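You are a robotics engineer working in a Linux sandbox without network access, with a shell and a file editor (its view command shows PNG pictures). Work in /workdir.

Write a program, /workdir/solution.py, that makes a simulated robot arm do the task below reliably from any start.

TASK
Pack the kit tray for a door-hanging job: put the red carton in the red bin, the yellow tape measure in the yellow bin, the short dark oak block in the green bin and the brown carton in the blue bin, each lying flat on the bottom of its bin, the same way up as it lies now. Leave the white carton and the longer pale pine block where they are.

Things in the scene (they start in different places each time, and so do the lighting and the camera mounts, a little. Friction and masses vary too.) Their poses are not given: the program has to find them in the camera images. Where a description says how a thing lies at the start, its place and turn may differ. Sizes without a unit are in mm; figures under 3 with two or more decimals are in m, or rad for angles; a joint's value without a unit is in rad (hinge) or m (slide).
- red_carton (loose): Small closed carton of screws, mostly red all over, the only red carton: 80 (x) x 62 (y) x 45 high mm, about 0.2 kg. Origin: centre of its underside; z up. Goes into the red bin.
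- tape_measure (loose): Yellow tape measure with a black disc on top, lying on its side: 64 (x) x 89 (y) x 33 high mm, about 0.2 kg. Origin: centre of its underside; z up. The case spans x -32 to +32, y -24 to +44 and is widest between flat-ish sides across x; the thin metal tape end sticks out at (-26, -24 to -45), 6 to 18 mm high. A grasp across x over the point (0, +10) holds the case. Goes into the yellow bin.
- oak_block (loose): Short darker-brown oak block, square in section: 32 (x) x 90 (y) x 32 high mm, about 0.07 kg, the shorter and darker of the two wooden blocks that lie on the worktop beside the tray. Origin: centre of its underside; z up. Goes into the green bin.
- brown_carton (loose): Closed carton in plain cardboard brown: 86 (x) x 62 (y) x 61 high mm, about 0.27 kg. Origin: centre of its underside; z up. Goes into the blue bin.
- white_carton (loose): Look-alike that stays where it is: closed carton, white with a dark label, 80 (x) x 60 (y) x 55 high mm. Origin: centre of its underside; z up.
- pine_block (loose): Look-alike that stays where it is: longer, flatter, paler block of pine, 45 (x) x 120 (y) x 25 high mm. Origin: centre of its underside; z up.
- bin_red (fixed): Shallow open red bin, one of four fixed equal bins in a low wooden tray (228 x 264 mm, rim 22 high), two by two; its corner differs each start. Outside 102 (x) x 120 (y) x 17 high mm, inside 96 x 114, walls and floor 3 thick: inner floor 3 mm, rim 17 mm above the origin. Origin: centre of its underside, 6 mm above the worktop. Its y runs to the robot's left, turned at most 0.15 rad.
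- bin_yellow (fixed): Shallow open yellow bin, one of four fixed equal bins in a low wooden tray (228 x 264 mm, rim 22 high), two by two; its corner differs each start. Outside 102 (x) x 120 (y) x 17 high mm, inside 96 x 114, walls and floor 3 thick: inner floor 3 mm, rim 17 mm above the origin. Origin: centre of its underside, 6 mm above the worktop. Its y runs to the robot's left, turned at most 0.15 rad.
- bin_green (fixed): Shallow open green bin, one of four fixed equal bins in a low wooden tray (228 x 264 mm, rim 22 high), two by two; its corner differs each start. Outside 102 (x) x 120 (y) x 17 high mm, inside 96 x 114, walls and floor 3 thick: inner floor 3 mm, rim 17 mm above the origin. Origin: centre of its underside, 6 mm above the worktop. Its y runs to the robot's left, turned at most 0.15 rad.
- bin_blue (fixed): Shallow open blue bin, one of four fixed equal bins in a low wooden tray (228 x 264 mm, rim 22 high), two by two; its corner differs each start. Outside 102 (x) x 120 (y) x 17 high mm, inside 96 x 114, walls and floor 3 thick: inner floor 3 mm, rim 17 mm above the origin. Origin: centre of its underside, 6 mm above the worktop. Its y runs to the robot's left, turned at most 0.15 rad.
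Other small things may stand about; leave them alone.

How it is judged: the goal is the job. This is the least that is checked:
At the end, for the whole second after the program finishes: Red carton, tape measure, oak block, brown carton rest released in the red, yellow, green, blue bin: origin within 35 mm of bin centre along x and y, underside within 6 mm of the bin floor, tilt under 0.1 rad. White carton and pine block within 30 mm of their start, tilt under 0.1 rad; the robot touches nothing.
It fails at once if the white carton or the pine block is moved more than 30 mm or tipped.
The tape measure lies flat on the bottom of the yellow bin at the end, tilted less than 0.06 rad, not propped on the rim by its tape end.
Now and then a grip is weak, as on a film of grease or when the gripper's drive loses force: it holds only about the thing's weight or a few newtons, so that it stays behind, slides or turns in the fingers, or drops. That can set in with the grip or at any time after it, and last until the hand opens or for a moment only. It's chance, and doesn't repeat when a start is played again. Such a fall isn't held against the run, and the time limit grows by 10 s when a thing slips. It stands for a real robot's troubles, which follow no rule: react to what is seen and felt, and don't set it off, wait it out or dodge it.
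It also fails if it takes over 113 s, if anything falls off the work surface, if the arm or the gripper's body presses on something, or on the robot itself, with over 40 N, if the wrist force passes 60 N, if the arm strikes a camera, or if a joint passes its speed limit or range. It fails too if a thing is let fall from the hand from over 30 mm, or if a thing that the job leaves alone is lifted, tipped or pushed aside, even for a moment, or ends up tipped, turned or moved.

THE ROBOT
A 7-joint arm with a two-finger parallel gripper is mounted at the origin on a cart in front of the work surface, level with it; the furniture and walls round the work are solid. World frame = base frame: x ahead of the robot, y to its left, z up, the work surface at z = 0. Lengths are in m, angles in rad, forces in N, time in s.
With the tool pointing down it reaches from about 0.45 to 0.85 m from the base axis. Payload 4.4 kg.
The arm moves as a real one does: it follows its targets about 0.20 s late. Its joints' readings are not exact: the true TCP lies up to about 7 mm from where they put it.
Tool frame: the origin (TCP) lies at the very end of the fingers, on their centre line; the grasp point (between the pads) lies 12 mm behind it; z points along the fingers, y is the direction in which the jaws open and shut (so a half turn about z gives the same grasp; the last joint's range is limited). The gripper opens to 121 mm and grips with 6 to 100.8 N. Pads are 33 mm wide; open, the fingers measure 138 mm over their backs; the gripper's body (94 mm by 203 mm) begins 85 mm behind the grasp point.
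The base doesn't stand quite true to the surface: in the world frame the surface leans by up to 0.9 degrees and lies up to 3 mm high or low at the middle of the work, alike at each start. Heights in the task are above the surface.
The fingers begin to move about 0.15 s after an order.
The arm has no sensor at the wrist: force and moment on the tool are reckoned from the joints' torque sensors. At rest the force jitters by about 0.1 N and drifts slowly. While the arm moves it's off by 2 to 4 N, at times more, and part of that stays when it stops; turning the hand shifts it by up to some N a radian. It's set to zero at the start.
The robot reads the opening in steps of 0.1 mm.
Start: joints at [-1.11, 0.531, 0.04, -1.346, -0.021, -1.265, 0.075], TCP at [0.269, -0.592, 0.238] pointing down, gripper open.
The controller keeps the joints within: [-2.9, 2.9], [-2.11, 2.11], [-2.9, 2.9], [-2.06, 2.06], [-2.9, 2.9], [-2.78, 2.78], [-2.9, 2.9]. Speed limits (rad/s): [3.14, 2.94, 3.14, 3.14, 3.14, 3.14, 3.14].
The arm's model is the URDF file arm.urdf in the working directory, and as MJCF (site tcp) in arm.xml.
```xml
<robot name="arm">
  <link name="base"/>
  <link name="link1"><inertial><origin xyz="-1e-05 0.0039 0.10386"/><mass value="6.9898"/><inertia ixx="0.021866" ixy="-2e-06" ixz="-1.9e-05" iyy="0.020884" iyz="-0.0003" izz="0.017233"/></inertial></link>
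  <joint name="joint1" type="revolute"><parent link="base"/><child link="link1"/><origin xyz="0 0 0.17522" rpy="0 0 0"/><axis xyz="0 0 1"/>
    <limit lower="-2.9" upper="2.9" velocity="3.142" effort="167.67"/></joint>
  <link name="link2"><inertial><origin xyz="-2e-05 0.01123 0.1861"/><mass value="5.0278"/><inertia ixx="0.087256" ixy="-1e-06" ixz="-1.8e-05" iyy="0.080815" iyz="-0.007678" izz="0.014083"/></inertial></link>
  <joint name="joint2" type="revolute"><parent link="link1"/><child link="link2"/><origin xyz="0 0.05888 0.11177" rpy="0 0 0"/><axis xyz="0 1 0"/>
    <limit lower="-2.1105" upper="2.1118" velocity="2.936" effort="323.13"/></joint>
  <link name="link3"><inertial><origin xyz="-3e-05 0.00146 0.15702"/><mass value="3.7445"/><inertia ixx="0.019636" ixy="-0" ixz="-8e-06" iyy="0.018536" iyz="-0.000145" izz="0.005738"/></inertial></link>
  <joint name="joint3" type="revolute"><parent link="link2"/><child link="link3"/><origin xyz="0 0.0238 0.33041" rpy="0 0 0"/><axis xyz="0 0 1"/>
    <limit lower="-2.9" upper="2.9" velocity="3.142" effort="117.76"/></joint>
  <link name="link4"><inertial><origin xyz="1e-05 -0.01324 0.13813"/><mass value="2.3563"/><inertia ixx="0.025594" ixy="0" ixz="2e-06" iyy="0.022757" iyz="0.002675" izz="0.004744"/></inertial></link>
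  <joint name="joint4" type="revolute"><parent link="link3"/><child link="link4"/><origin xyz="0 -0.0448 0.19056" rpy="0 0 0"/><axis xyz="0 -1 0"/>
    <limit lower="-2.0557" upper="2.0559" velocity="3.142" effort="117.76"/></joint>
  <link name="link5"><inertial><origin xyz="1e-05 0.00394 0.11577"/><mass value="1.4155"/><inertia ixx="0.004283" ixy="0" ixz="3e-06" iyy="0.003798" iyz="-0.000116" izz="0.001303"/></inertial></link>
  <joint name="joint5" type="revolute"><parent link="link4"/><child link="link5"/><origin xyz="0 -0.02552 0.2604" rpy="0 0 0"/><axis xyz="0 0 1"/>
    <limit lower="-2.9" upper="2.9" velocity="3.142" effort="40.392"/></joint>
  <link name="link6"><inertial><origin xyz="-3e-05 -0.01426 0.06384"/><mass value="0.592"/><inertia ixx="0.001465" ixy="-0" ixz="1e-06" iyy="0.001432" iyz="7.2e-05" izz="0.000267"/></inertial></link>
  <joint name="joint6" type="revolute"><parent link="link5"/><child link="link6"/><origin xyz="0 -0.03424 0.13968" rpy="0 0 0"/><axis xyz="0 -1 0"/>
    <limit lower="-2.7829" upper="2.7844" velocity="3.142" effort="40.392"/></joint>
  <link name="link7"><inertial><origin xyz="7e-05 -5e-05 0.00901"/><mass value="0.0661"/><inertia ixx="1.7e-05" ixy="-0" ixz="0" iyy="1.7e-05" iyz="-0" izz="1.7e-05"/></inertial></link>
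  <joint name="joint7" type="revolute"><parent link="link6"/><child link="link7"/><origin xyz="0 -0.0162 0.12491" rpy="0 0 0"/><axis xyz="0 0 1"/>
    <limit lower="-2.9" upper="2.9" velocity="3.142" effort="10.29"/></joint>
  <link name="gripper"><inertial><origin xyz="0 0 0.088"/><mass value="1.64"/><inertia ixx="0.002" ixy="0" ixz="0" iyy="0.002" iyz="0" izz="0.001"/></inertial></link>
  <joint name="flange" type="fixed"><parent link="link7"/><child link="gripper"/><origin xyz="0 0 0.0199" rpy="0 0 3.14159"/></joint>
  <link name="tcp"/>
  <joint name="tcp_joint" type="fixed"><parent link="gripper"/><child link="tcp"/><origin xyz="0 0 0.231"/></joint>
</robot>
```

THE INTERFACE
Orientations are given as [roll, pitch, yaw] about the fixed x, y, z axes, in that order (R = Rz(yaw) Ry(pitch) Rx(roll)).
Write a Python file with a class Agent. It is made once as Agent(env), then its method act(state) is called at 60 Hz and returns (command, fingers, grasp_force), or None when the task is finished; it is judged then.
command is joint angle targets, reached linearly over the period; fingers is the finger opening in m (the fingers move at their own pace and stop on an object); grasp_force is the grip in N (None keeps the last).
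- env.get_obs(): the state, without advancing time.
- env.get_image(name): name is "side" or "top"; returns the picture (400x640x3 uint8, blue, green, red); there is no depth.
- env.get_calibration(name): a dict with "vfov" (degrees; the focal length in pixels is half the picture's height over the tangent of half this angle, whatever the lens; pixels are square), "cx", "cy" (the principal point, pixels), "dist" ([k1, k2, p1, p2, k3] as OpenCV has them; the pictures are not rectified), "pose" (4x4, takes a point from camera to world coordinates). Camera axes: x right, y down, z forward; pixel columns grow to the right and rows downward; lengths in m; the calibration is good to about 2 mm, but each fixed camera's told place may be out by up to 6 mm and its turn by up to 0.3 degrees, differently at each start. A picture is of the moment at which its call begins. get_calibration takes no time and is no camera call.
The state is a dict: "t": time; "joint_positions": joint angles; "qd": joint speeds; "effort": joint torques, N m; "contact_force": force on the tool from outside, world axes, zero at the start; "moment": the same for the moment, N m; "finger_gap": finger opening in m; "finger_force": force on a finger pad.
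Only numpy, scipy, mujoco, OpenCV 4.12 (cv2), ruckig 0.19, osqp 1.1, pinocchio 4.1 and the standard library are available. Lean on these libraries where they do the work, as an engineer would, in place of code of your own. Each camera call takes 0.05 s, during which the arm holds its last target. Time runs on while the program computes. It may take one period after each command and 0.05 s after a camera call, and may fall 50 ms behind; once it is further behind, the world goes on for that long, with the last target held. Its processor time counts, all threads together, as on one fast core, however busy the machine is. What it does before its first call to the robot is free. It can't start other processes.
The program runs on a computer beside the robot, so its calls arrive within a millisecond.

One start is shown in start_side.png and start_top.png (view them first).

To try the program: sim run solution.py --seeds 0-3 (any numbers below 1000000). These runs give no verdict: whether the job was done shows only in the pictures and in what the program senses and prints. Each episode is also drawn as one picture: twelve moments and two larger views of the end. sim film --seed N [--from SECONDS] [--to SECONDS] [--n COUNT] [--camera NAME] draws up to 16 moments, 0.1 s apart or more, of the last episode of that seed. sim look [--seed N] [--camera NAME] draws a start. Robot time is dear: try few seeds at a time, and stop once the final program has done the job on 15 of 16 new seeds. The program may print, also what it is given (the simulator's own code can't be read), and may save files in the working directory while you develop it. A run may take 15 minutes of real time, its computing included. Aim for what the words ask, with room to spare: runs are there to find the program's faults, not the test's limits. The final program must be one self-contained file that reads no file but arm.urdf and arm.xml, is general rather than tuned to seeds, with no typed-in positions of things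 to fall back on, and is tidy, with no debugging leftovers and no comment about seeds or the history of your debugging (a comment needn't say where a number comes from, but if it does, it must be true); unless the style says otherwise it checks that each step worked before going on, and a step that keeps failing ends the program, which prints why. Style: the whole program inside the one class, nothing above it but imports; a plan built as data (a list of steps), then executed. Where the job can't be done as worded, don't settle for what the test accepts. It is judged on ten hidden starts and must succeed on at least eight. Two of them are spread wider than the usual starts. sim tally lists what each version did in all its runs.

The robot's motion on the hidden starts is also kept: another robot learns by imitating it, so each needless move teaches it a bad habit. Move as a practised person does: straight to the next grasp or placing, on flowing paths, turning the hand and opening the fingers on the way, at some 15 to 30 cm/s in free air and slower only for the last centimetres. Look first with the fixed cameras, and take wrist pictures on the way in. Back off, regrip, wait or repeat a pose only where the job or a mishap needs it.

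```bash
cd /workdir; ls -la; cat arm.xml; sim --help; nproc
```

View /workdir/start_side.png

View /workdir/start_top.png

```text
total 708
drwxr-xr-x  3 agent agent   4096 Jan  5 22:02 .
drwxr-xr-x 23 root  root    4096 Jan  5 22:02 ..
-rw-r--r--  1 agent agent   3484 Jan  1  1970 arm.urdf
-rw-r--r--  1 agent agent   2417 Jan  1  1970 arm.xml
drwxr-xr-x  2 agent agent   4096 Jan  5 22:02 pics
-rw-r--r--  1 agent agent 294130 Jan  1  1970 start_side.png
-rw-r--r--  1 agent agent 409320 Jan  1  1970 start_top.png
<mujoco model="arm">
  <compiler angle="radian" eulerseq="XYZ"/>
  <worldbody>
    <body name="link1" pos="0 0 0.17522" euler="0 0 0">
      <joint name="joint1" axis="0 0 1" range="-2.9 2.9" armature="4.79"/>
      <inertial pos="-1e-05 0.0039 0.10386" mass="6.9898" fullinertia="0.021866 0.020884 0.017233 -2e-06 -1.9e-05 -0.0003"/>
      <body name="link2" pos="0 0.05888 0.11177" euler="0 0 0">
        <joint name="joint2" axis="0 1 0" range="-2.1105 2.1118" armature="12.2"/>
        <inertial pos="-2e-05 0.01123 0.1861" mass="5.0278" fullinertia="0.087256 0.080815 0.014083 -1e-06 -1.8e-05 -0.007678"/>
        <body name="link3" pos="0 0.0238 0.33041" euler="0 0 0">
          <joint name="joint3" axis="0 0 1" range="-2.9 2.9" armature="2.65"/>
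          <inertial pos="-3e-05 0.00146 0.15702" mass="3.7445" fullinertia="0.019636 0.018536 0.005738 -0 -8e-06 -0.000145"/>
          <body name="link4" pos="0 -0.0448 0.19056" euler="0 0 0">
            <joint name="joint4" axis="0 -1 0" range="-2.0557 2.0559" armature="1.63"/>
            <inertial pos="1e-05 -0.01324 0.13813" mass="2.3563" fullinertia="0.025594 0.022757 0.004744 0 2e-06 0.002675"/>
            <body name="link5" pos="0 -0.02552 0.2604" euler="0 0 0">
              <joint name="joint5" axis="0 0 1" range="-2.9 2.9" armature="0.284"/>
              <inertial pos="1e-05 0.00394 0.11577" mass="1.4155" fullinertia="0.004283 0.003798 0.001303 0 3e-06 -0.000116"/>
              <body name="link6" pos="0 -0.03424 0.13968" euler="0 0 0">
                <joint name="joint6" axis="0 -1 0" range="-2.7829 2.7844" armature="0.27"/>
                <inertial pos="-3e-05 -0.01426 0.06384" mass="0.592" fullinertia="0.001465 0.001432 0.000267 -0 1e-06 7.2e-05"/>
                <body name="link7" pos="0 -0.0162 0.12491" euler="0 0 0">
                  <joint name="joint7" axis="0 0 1" range="-2.9 2.9" armature="0.0303"/>
                  <inertial pos="7e-05 -5e-05 0.00901" mass="0.0661" fullinertia="1.7e-05 1.7e-05 1.7e-05 -0 0 -0"/>
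                  <body name="gripper" pos="0 0 0.0199" euler="0 0 3.14159">
                    <inertial pos="0 0 0.088" mass="1.64" diaginertia="0.002 0.002 0.001"/>
                    <site name="tcp" pos="0 0 0.231"/>
                  </body>
                </body>
              </body>
            </body>
          </body>
        </body>
      </body>
    </body>
  </worldbody>
</mujoco>usage: sim [-h] {run,look,film,tally} ...

positional arguments:
  {run,look,film,tally}

options:
  -h, --help            show this help message and exit
4
```

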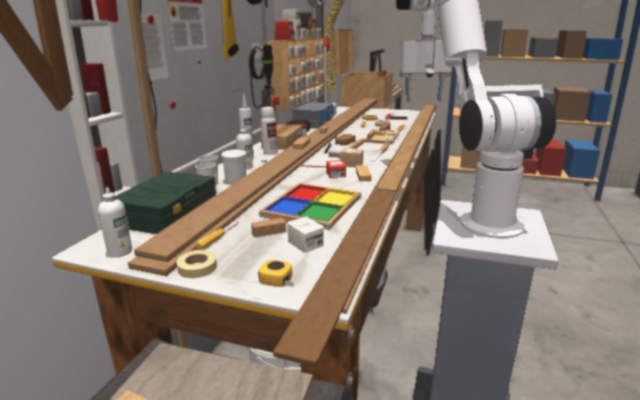

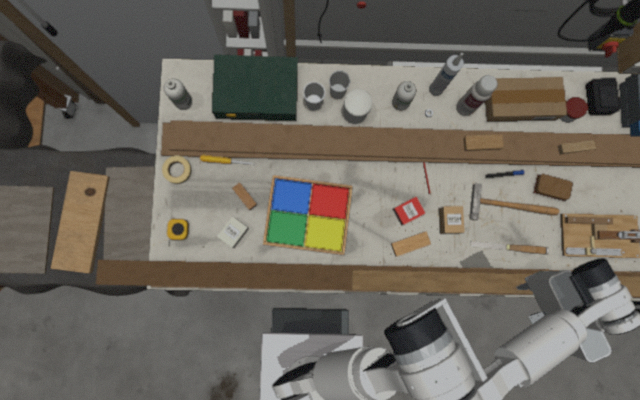

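```bash
cd /workdir; for c in run look film tally; do sim $c --help; done; ls pics; sim look --seed 1 --camera top; python3 -c "import cv2,mujoco,ruckig,pinocchio;print('ok')"; which python
```

```text
usage: sim run [-h] [--seeds SEEDS] [--film] program

positional arguments:
  program

options:
  -h, --help     show this help message and exit
  --seeds SEEDS
  --film
usage: sim look [-h] [--seed SEED] [--camera CAMERA]

options:
  -h, --help       show this help message and exit
  --seed SEED
  --camera CAMERA
usage: sim film [-h] [--seed SEED] [--from START] [--to STOP] [--n N]
                [--camera CAMERA]

options:
  -h, --help       show this help message and exit
  --seed SEED
  --from START
  --to STOP
  --n N
  --camera CAMERA
usage: sim tally [-h] [program]

positional arguments:
  program

options:
  -h, --help  show this help message and exit
picture: /workdir/pics/look_1.png
ok
/bin/python
```

```bash
cd /workdir; mkdir -p dev/data; cat > dev/cap.py <<'E'
import numpy as np, pickle, time, os
class Agent:
    def __init__(s, env):
        s.env=env
    def act(s, st):
        d={'st':st}
        for n in ('top','side'):
            d[n]=s.env.get_image(n); d[n+'2']=s.env.get_image(n); d[n+'_cal']=s.env.get_calibration(n)
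        fn='/workdir/dev/data/c_%d.pkl'%time.time_ns()
        pickle.dump(d,open(fn,'wb'))
        print(fn)
        return None
E
time sim run dev/cap.py --seeds 0-11; ls dev/data pics
```

View /workdir/pics/look_1.png

```text
seed 0: ran (1.5 s)
  peaks (forces smoothed over 0.04 s; joint_speed as a share of its limit): {'wrist_N': 0.02, 'joint_speed': 0.0}
  printed:
    /workdir/dev/data/c_1799186853050109713.pkl
seed 1: ran (1.5 s)
  peaks (forces smoothed over 0.04 s; joint_speed as a share of its limit): {'wrist_N': 0.02, 'joint_speed': 0.0}
  printed:
    /workdir/dev/data/c_1799186851900081111.pkl
seed 2: ran (1.5 s)
  peaks (forces smoothed over 0.04 s; joint_speed as a share of its limit): {'wrist_N': 0.02, 'joint_speed': 0.0}
  printed:
    /workdir/dev/data/c_1799186852884074873.pkl
seed 3: ran (1.5 s)
  peaks (forces smoothed over 0.04 s; joint_speed as a share of its limit): {'wrist_N': 0.02, 'joint_speed': 0.0}
  printed:
    /workdir/dev/data/c_1799186852811518097.pkl
seed 4: ran (1.5 s)
  peaks (forces smoothed over 0.04 s; joint_speed as a share of its limit): {'wrist_N': 0.02, 'joint_speed': 0.0}
  printed:
    /workdir/dev/data/c_1799186856805784639.pkl
seed 5: ran (1.5 s)
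  peaks (forces smoothed over 0.04 s; joint_speed as a share of its limit): {'wrist_N': 0.02, 'joint_speed': 0.0}
  printed:
    /workdir/dev/data/c_1799186857535112905.pkl
seed 6: ran (1.5 s)
  peaks (forces smoothed over 0.04 s; joint_speed as a share of its limit): {'wrist_N': 0.02, 'joint_speed': 0.0}
  printed:
    /workdir/dev/data/c_1799186857569733063.pkl
seed 7: ran (1.5 s)
  peaks (forces smoothed over 0.04 s; joint_speed as a share of its limit): {'wrist_N': 0.02, 'joint_speed': 0.0}
  printed:
    /workdir/dev/data/c_1799186858441479371.pkl
seed 8: ran (1.5 s)
  peaks (forces smoothed over 0.04 s; joint_speed as a share of its limit): {'wrist_N': 0.02, 'joint_speed': 0.0}
  printed:
    /workdir/dev/data/c_1799186861305191921.pkl
seed 9: ran (1.5 s)
  peaks (forces smoothed over 0.04 s; joint_speed as a share of its limit): {'wrist_N': 0.02, 'joint_speed': 0.0}
  printed:
    /workdir/dev/data/c_1799186862114779792.pkl
seed 10: ran (1.5 s)
  peaks (forces smoothed over 0.04 s; joint_speed as a share of its limit): {'wrist_N': 0.02, 'joint_speed': 0.0}
  printed:
    /workdir/dev/data/c_1799186862143611211.pkl
seed 11: ran (1.5 s)
  peaks (forces smoothed over 0.04 s; joint_speed as a share of its limit): {'wrist_N': 0.02, 'joint_speed': 0.0}
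  printed:
    /workdir/dev/data/c_1799186862561050446.pkl
12 run
dev/data:
c_1799186851900081111.pkl
c_1799186852811518097.pkl
c_1799186852884074873.pkl
c_1799186853050109713.pkl
c_1799186856805784639.pkl
c_1799186857535112905.pkl
c_1799186857569733063.pkl
c_1799186858441479371.pkl
c_1799186861305191921.pkl
c_1799186862114779792.pkl
c_1799186862143611211.pkl
c_1799186862561050446.pkl

pics:
look_1.png

real	0m14.132s
user	0m0.016s
sys	0m0.016s
```

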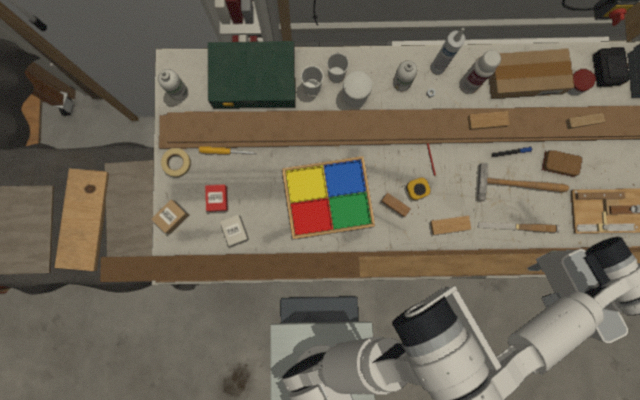

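```bash
cd /workdir/dev; cat > ren.py <<'E'
import sys,re,os
t=sys.stdin.read()
for s,f in re.findall(r'seed (\d+): ran.*?(/workdir/dev/data/c_\d+.pkl)',t,re.S): os.rename(f,'/workdir/dev/data/s%s.pkl'%s)
E
cd data; i=0; for f in 3050109713 1900081111 2884074873 2811518097 6805784639 7535112905 7569733063 8441479371 61305191921 62114779792 62143611211 62561050446; do mv c_*$f.pkl s$i.pkl; i=$((i+1)); done; cd ..
cat > v.py <<'E'
import pickle,numpy as np,cv2
np.set_printoptions(precision=4,suppress=True)
D=[pickle.load(open(f'data/s{i}.pkl','rb')) for i in range(12)]
for d in D[:3]: print(d['top_cal'],d['side_cal'])
print(D[0]['st'])
print(np.std(D[0]['top'].astype(float)-D[0]['top2']))
def proj(c,P):
    T=np.linalg.inv(c['pose']);f=200/np.tan(np.radians(c['vfov'])/2)
    K=np.array([[f,0,c['cx']],[0,f,c['cy']],[0,0,1]])
    return cv2.projectPoints(P@T[:3,:3].T+T[:3,3],np.zeros(3),np.zeros(3),K,np.array(c['dist']))[0][:,0]
X,Y=np.meshgrid(np.arange(.85,.38,-.0015),np.arange(.65,-.7,-.0015),indexing='ij')
o=[]
for d in D:
    uv=proj(d['top_cal'],np.stack([X,Y,X*0+.02],-1).reshape(-1,3)).reshape(*X.shape,2).astype('f')
    o.append(cv2.remap(d['top'],uv,None,cv2.INTER_CUBIC))
cv2.imwrite('a.png',np.vstack([np.hstack(o[i:i+2]) for i in range(0,12,2)]))
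cv2.imwrite('b.png',np.vstack([np.hstack([cv2.resize(d['side'][120:320,180:440],None,fx=3,fy=3,interpolation=cv2.INTER_CUBIC) for d in D[i:i+2]]) for i in range(0,4,2)]))
E
python v.py
```

View /workdir/dev/a.png

View /workdir/dev/b.png

```text
{'vfov': 44.91275453451586, 'cx': 317.29878978909716, 'cy': 203.02305071065015, 'dist': array([0.022, 0.   , 0.   , 0.   , 0.   ]), 'pose': array([[ 0.0026, -0.9918,  0.1275,  0.3579],
       [-1.    , -0.0016,  0.0086,  0.0153],
       [-0.0084, -0.1275, -0.9918,  1.5456],
       [ 0.    ,  0.    ,  0.    ,  1.    ]])} {'vfov': 50.02369282154794, 'cx': 315.52343988388543, 'cy': 194.2152973950859, 'dist': array([-0.0543,  0.    ,  0.    ,  0.    ,  0.    ]), 'pose': array([[-0.9389, -0.1052,  0.3277,  0.0952],
       [-0.3437,  0.3357, -0.877 ,  1.171 ],
       [-0.0177, -0.9361, -0.3514,  0.5058],
       [ 0.    ,  0.    ,  0.    ,  1.    ]])}
{'vfov': 44.91275453451586, 'cx': 317.29878978909716, 'cy': 203.02305071065015, 'dist': array([0.022, 0.   , 0.   , 0.   , 0.   ]), 'pose': array([[-0.0192, -0.9941,  0.1063,  0.3577],
       [-0.9998,  0.0198,  0.0048,  0.0047],
       [-0.0069, -0.1062, -0.9943,  1.541 ],
       [ 0.    ,  0.    ,  0.    ,  1.    ]])} {'vfov': 50.02369282154794, 'cx': 315.52343988388543, 'cy': 194.2152973950859, 'dist': array([-0.0543,  0.    ,  0.    ,  0.    ,  0.    ]), 'pose': array([[-0.9448, -0.1119,  0.3081,  0.1128],
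       [-0.3276,  0.354 , -0.876 ,  1.1757],
       [-0.011 , -0.9285, -0.3711,  0.5291],
       [ 0.    ,  0.    ,  0.    ,  1.    ]])}
{'vfov': 44.91275453451586, 'cx': 317.29878978909716, 'cy': 203.02305071065015, 'dist': array([0.022, 0.   , 0.   , 0.   , 0.   ]), 'pose': array([[-0.0292, -0.9918,  0.1247,  0.344 ],
       [-0.9994,  0.0311,  0.0127, -0.0031],
       [-0.0165, -0.1242, -0.9921,  1.5698],
       [ 0.    ,  0.    ,  0.    ,  1.    ]])} {'vfov': 50.02369282154794, 'cx': 315.52343988388543, 'cy': 194.2152973950859, 'dist': array([-0.0543,  0.    ,  0.    ,  0.    ,  0.    ]), 'pose': array([[-0.9374, -0.1015,  0.333 ,  0.1179],
       [-0.347 ,  0.3496, -0.8703,  1.1707],
       [-0.0281, -0.9314, -0.363 ,  0.5241],
       [ 0.    ,  0.    ,  0.    ,  1.    ]])}
{'t': 0.0, 'joint_positions': array([-1.1097,  0.5312,  0.0404, -1.3465, -0.0213, -1.2651,  0.0754]), 'qd': array([-0.0033, -0.0013, -0.0028,  0.0001,  0.0016,  0.0048,  0.0002]), 'effort': array([ -0.3199, -49.2668,  -2.1758,  16.807 ,  -1.0677,   0.0112,
         0.0338]), 'contact_force': array([0., 0., 0.]), 'moment': array([-0.0026, -0.0017, -0.0039]), 'finger_force': 0.0, 'finger_gap': 0.121101}
3.0779054372766215
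```

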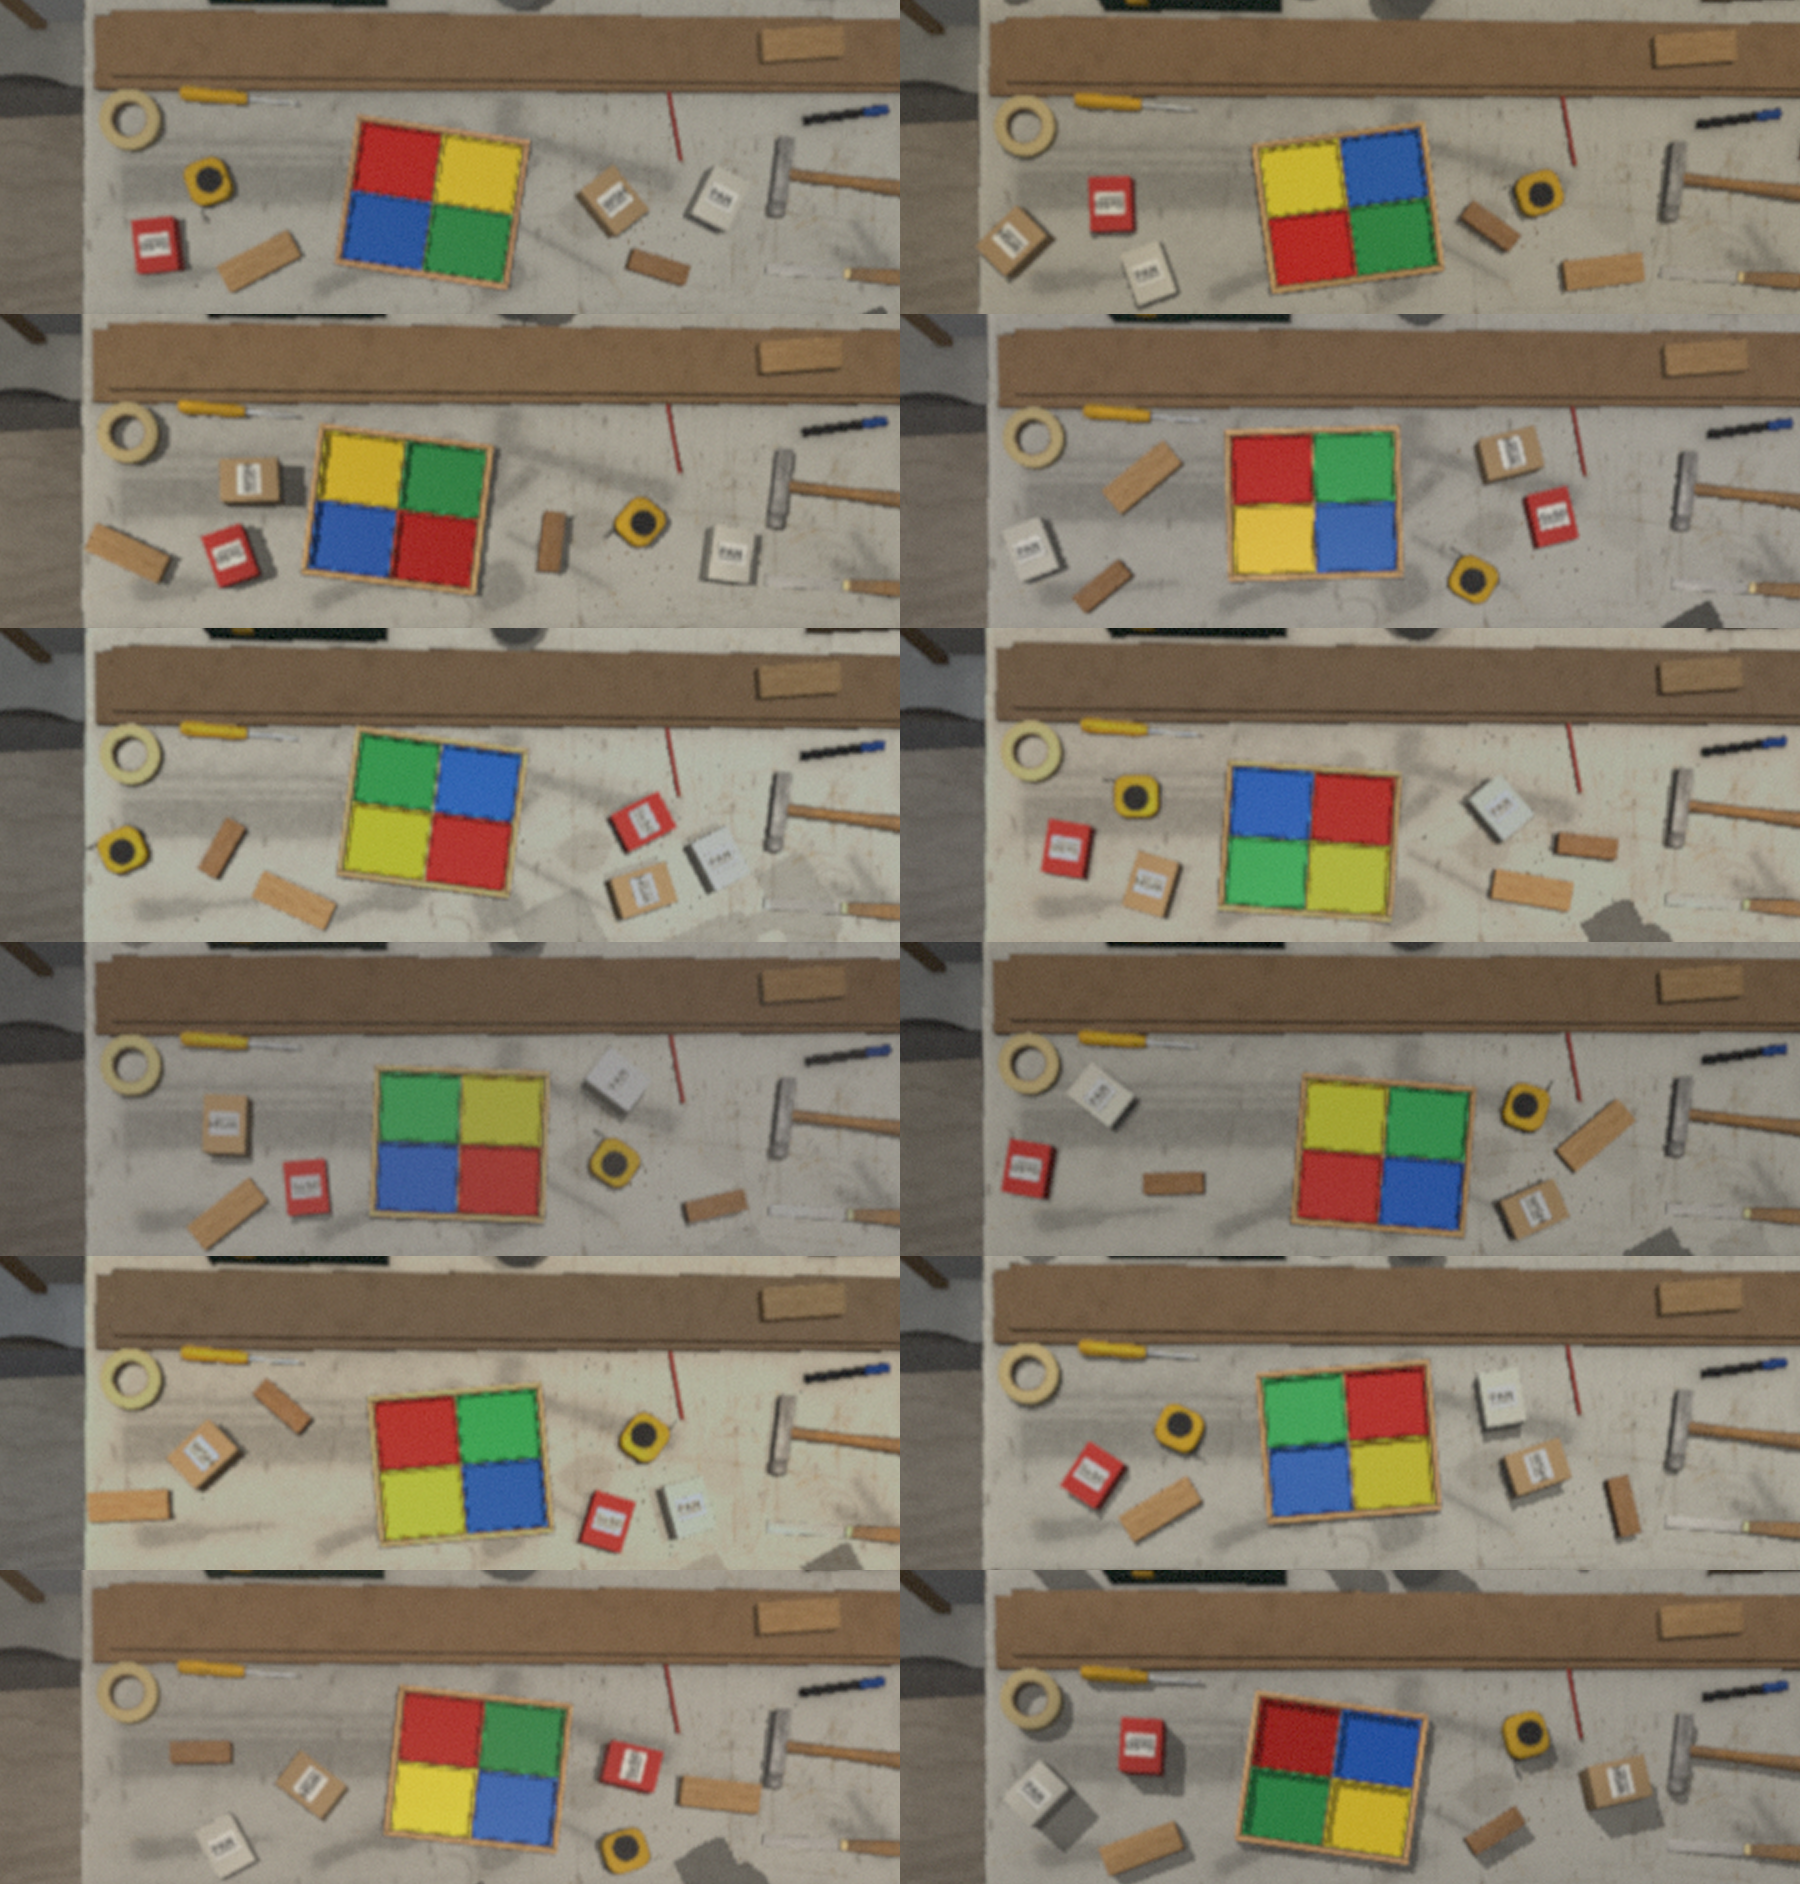

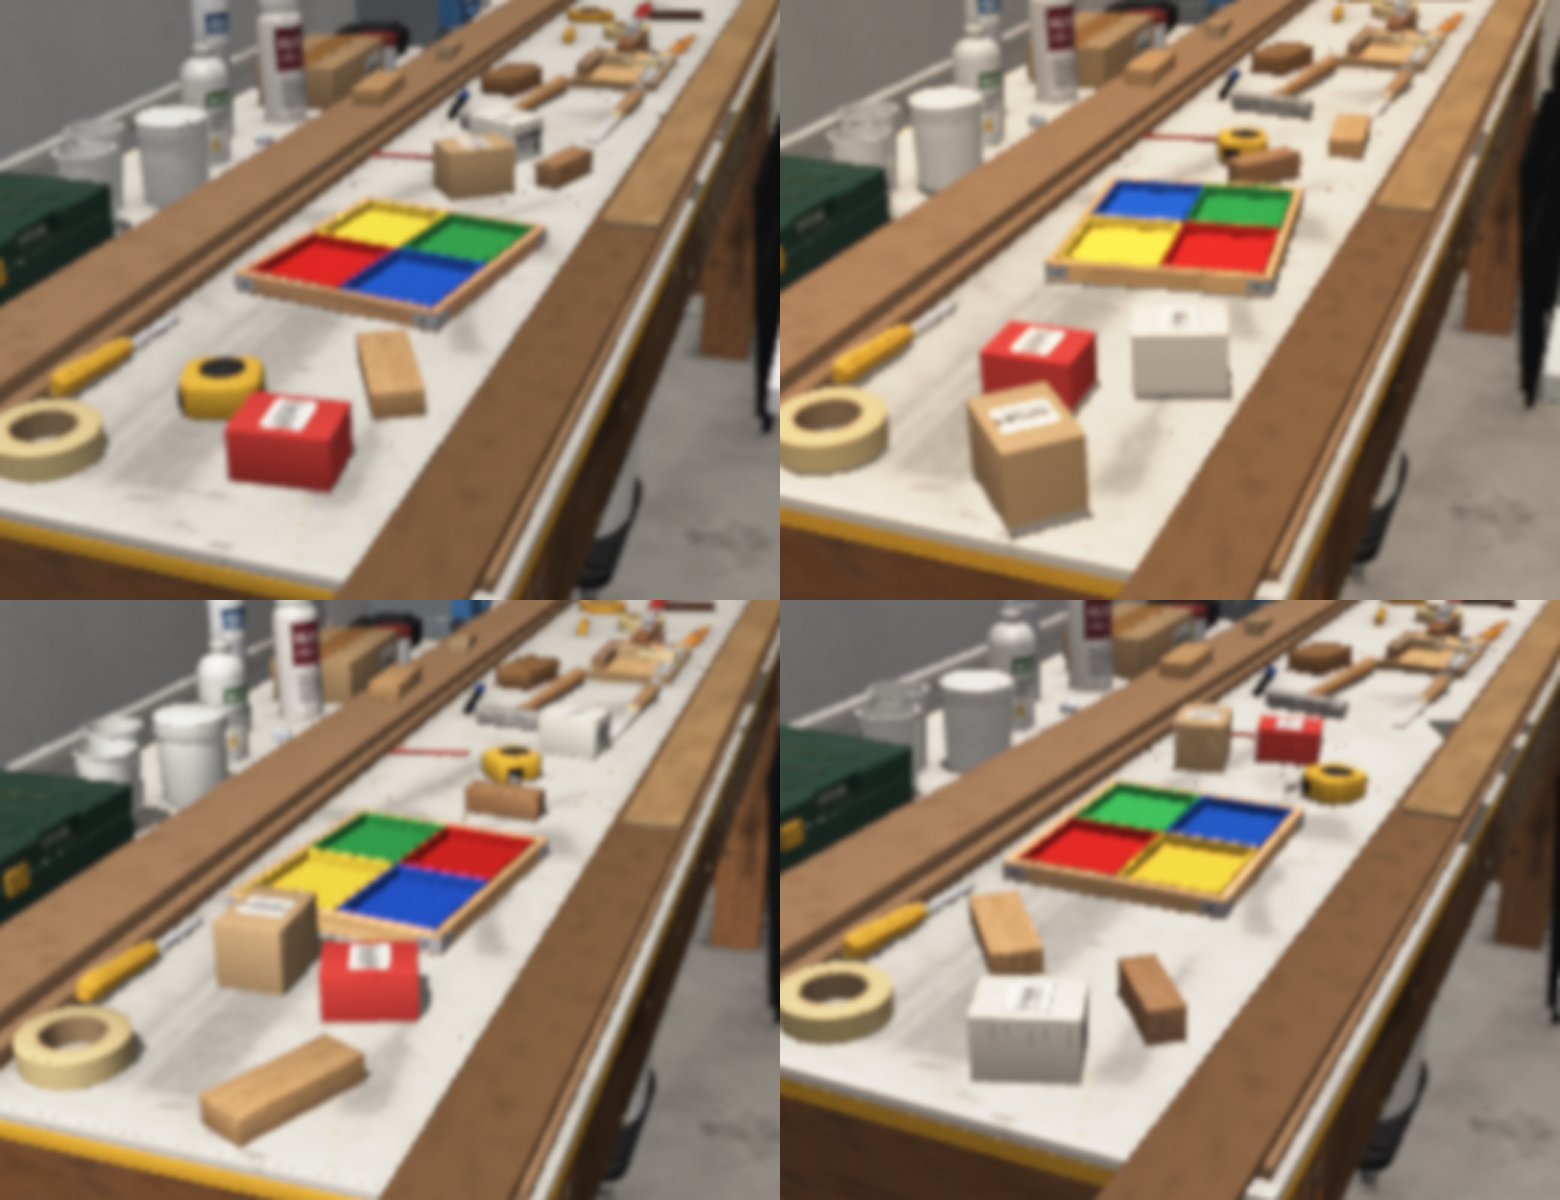

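```bash
cd /workdir; sim run dev/cap.py --seeds 12-39 | python dev/ren.py; cd dev; cat > com.py <<'E'
import pickle,numpy as np,cv2
np.set_printoptions(precision=4,suppress=True,linewidth=170)
def load(i): return pickle.load(open(f'/workdir/dev/data/s{i}.pkl','rb'))
def proj(c,P):
    T=c['pose'];f=200/np.tan(np.radians(c['vfov'])/2)
    p=(np.asarray(P)-T[:3,3])@T[:3,:3]; x=p[...,:2]/p[...,2:]
    return x*(1+c['dist'][0]*(x*x).sum(-1,keepdims=True))*f+[c['cx'],c['cy']]
def rect(d,n,x0,x1,y0,y1,r,z,img=None):
    X,Y=np.meshgrid(x1-r*np.arange(round((x1-x0)/r)),y1-r*np.arange(round((y1-y0)/r)),indexing='ij')
    if img is None: img=((d[n].astype('f')+d.get(n+'2',d[n]))/2)
    return cv2.remap(img,proj(d[n+'_cal'],np.stack([X,Y,X*0+z],-1)).astype('f'),None,cv2.INTER_CUBIC)
def grid(o,n):
    o=list(o)
    while len(o)%n:o.append(o[0]*0)
    return np.vstack([np.hstack(o[i:i+n]) for i in range(0,len(o),n)])
E
cat > v2.py <<'E'
from com import *
D=[load(i) for i in range(40)]
R=[rect(d,'top',.38,.9,-.75,.65,.001,.025) for d in D]
G=[np.log(r.mean(2)+10) for r in R]
for nm,(r0,c0) in dict(roll=(230,195),pen=(222,1265),blk=(115,1200)).items():
    E=[]
    for g in G:
        m=cv2.matchTemplate(g[r0-80:r0+80,c0-90:c0+90],G[0][r0-50:r0+50,c0-60:c0+60],cv2.TM_CCOEFF_NORMED)
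        E.append(np.unravel_index(m.argmax(),m.shape))
    E=np.array(E,float);E-=E.mean(0);print(nm,E.std(0),abs(E).max(0)); print(E.T.round().astype(int))
o=[]
for d in D:
    r=rect(d,'top',.38,.72,-.52,.55,.002,.033)
    yl=np.clip((np.minimum(r[...,1],r[...,2])-r[...,0])/r.max(2),0,1)
    k=np.hypot(*np.mgrid[-16:17,-16:17]);ring=((k>11)&(k<15)).astype('f');disc=(k<7).astype('f')
    s=cv2.filter2D(yl,-1,ring/ring.sum())-cv2.filter2D(r.max(2)/150,-1,disc/disc.sum())
    i,j=np.unravel_index(s.argmax(),s.shape);x,y=.72-i*.002,.55-j*.002
    o.append(rect(d,'top',x-.07,x+.07,y-.07,y+.07,.000625,.033)*1.25)
cv2.imwrite('a.png',grid(o,8))
cv2.imwrite('b.png',grid([rect(d,'top',.36,.76,-.62,.6,.002,.02) for d in D[12:]],3))
E
python v2.py
```

View /workdir/dev/a.png

View /workdir/dev/b.png

```text
roll [4.6335 4.801 ] [ 8.675 11.725]
[[ -6   4  -7   0   4   0   0  -3  -1  -8  -1   8  -3  -6   3   1   3   5  -2  -3   3  -8  -2  -5   6   7   4  -2   2   6   7  -9  -2  -1   3   0   5  -6  -7  -2]
 [  2  -7   1   6   2   2   2  -1   3  -1  -3   4  -4  -2  -7  -4   6  -2  -4  -7   7  -8   3   7  -7   6  -2   3  -7  -1   5  -2 -12   0   8  -1   4  -2  -2   4]]
pen [4.2631 5.3514] [ 9.225 10.75 ]
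[[ -2   4  -5  -2   9   3  -4  -6   2  -6   1   7   1  -5  -1   1   2   6   0  -5  -1  -6   2   1   4   3   8  -6  -2   1   5  -7  -1   0   2   0   4  -6  -6  -4]
 [  1  -7  -1   8  -2   0   5   1   2  -3  -5   6  -1   0  -6  -6   6  -3 -11  -9  10  -5   1   5  -7   5  -1   3  -8  -6   4  -3 -10   1   7   4   5   0   3   7]]
blk [4.5022 4.9269] [10.675 10.225]
[[ -2   5  -6  -2  11   4  -3  -5   2  -6   2   8   2  -5  -1   1   2   7   0  -4   0  -6   3   1   6   4   8  -6  -2   2   5  -8   0   1   2   1   4  -5  -4  -3]
 [  2  -8  -1   8  -1   1   3   1   4   0  -3   0  -3   1  -5  -4   8  -2  -8  -8  10  -3   4   3 -10   1  -3   5  -7  -3   4   0  -9   2   9   0   3  -2  -3   5]]
[ WARN:0@3.956] global loadsave.cpp:1063 imwrite_ Unsupported depth image for selected encoder is fallbacked to CV_8U.
```

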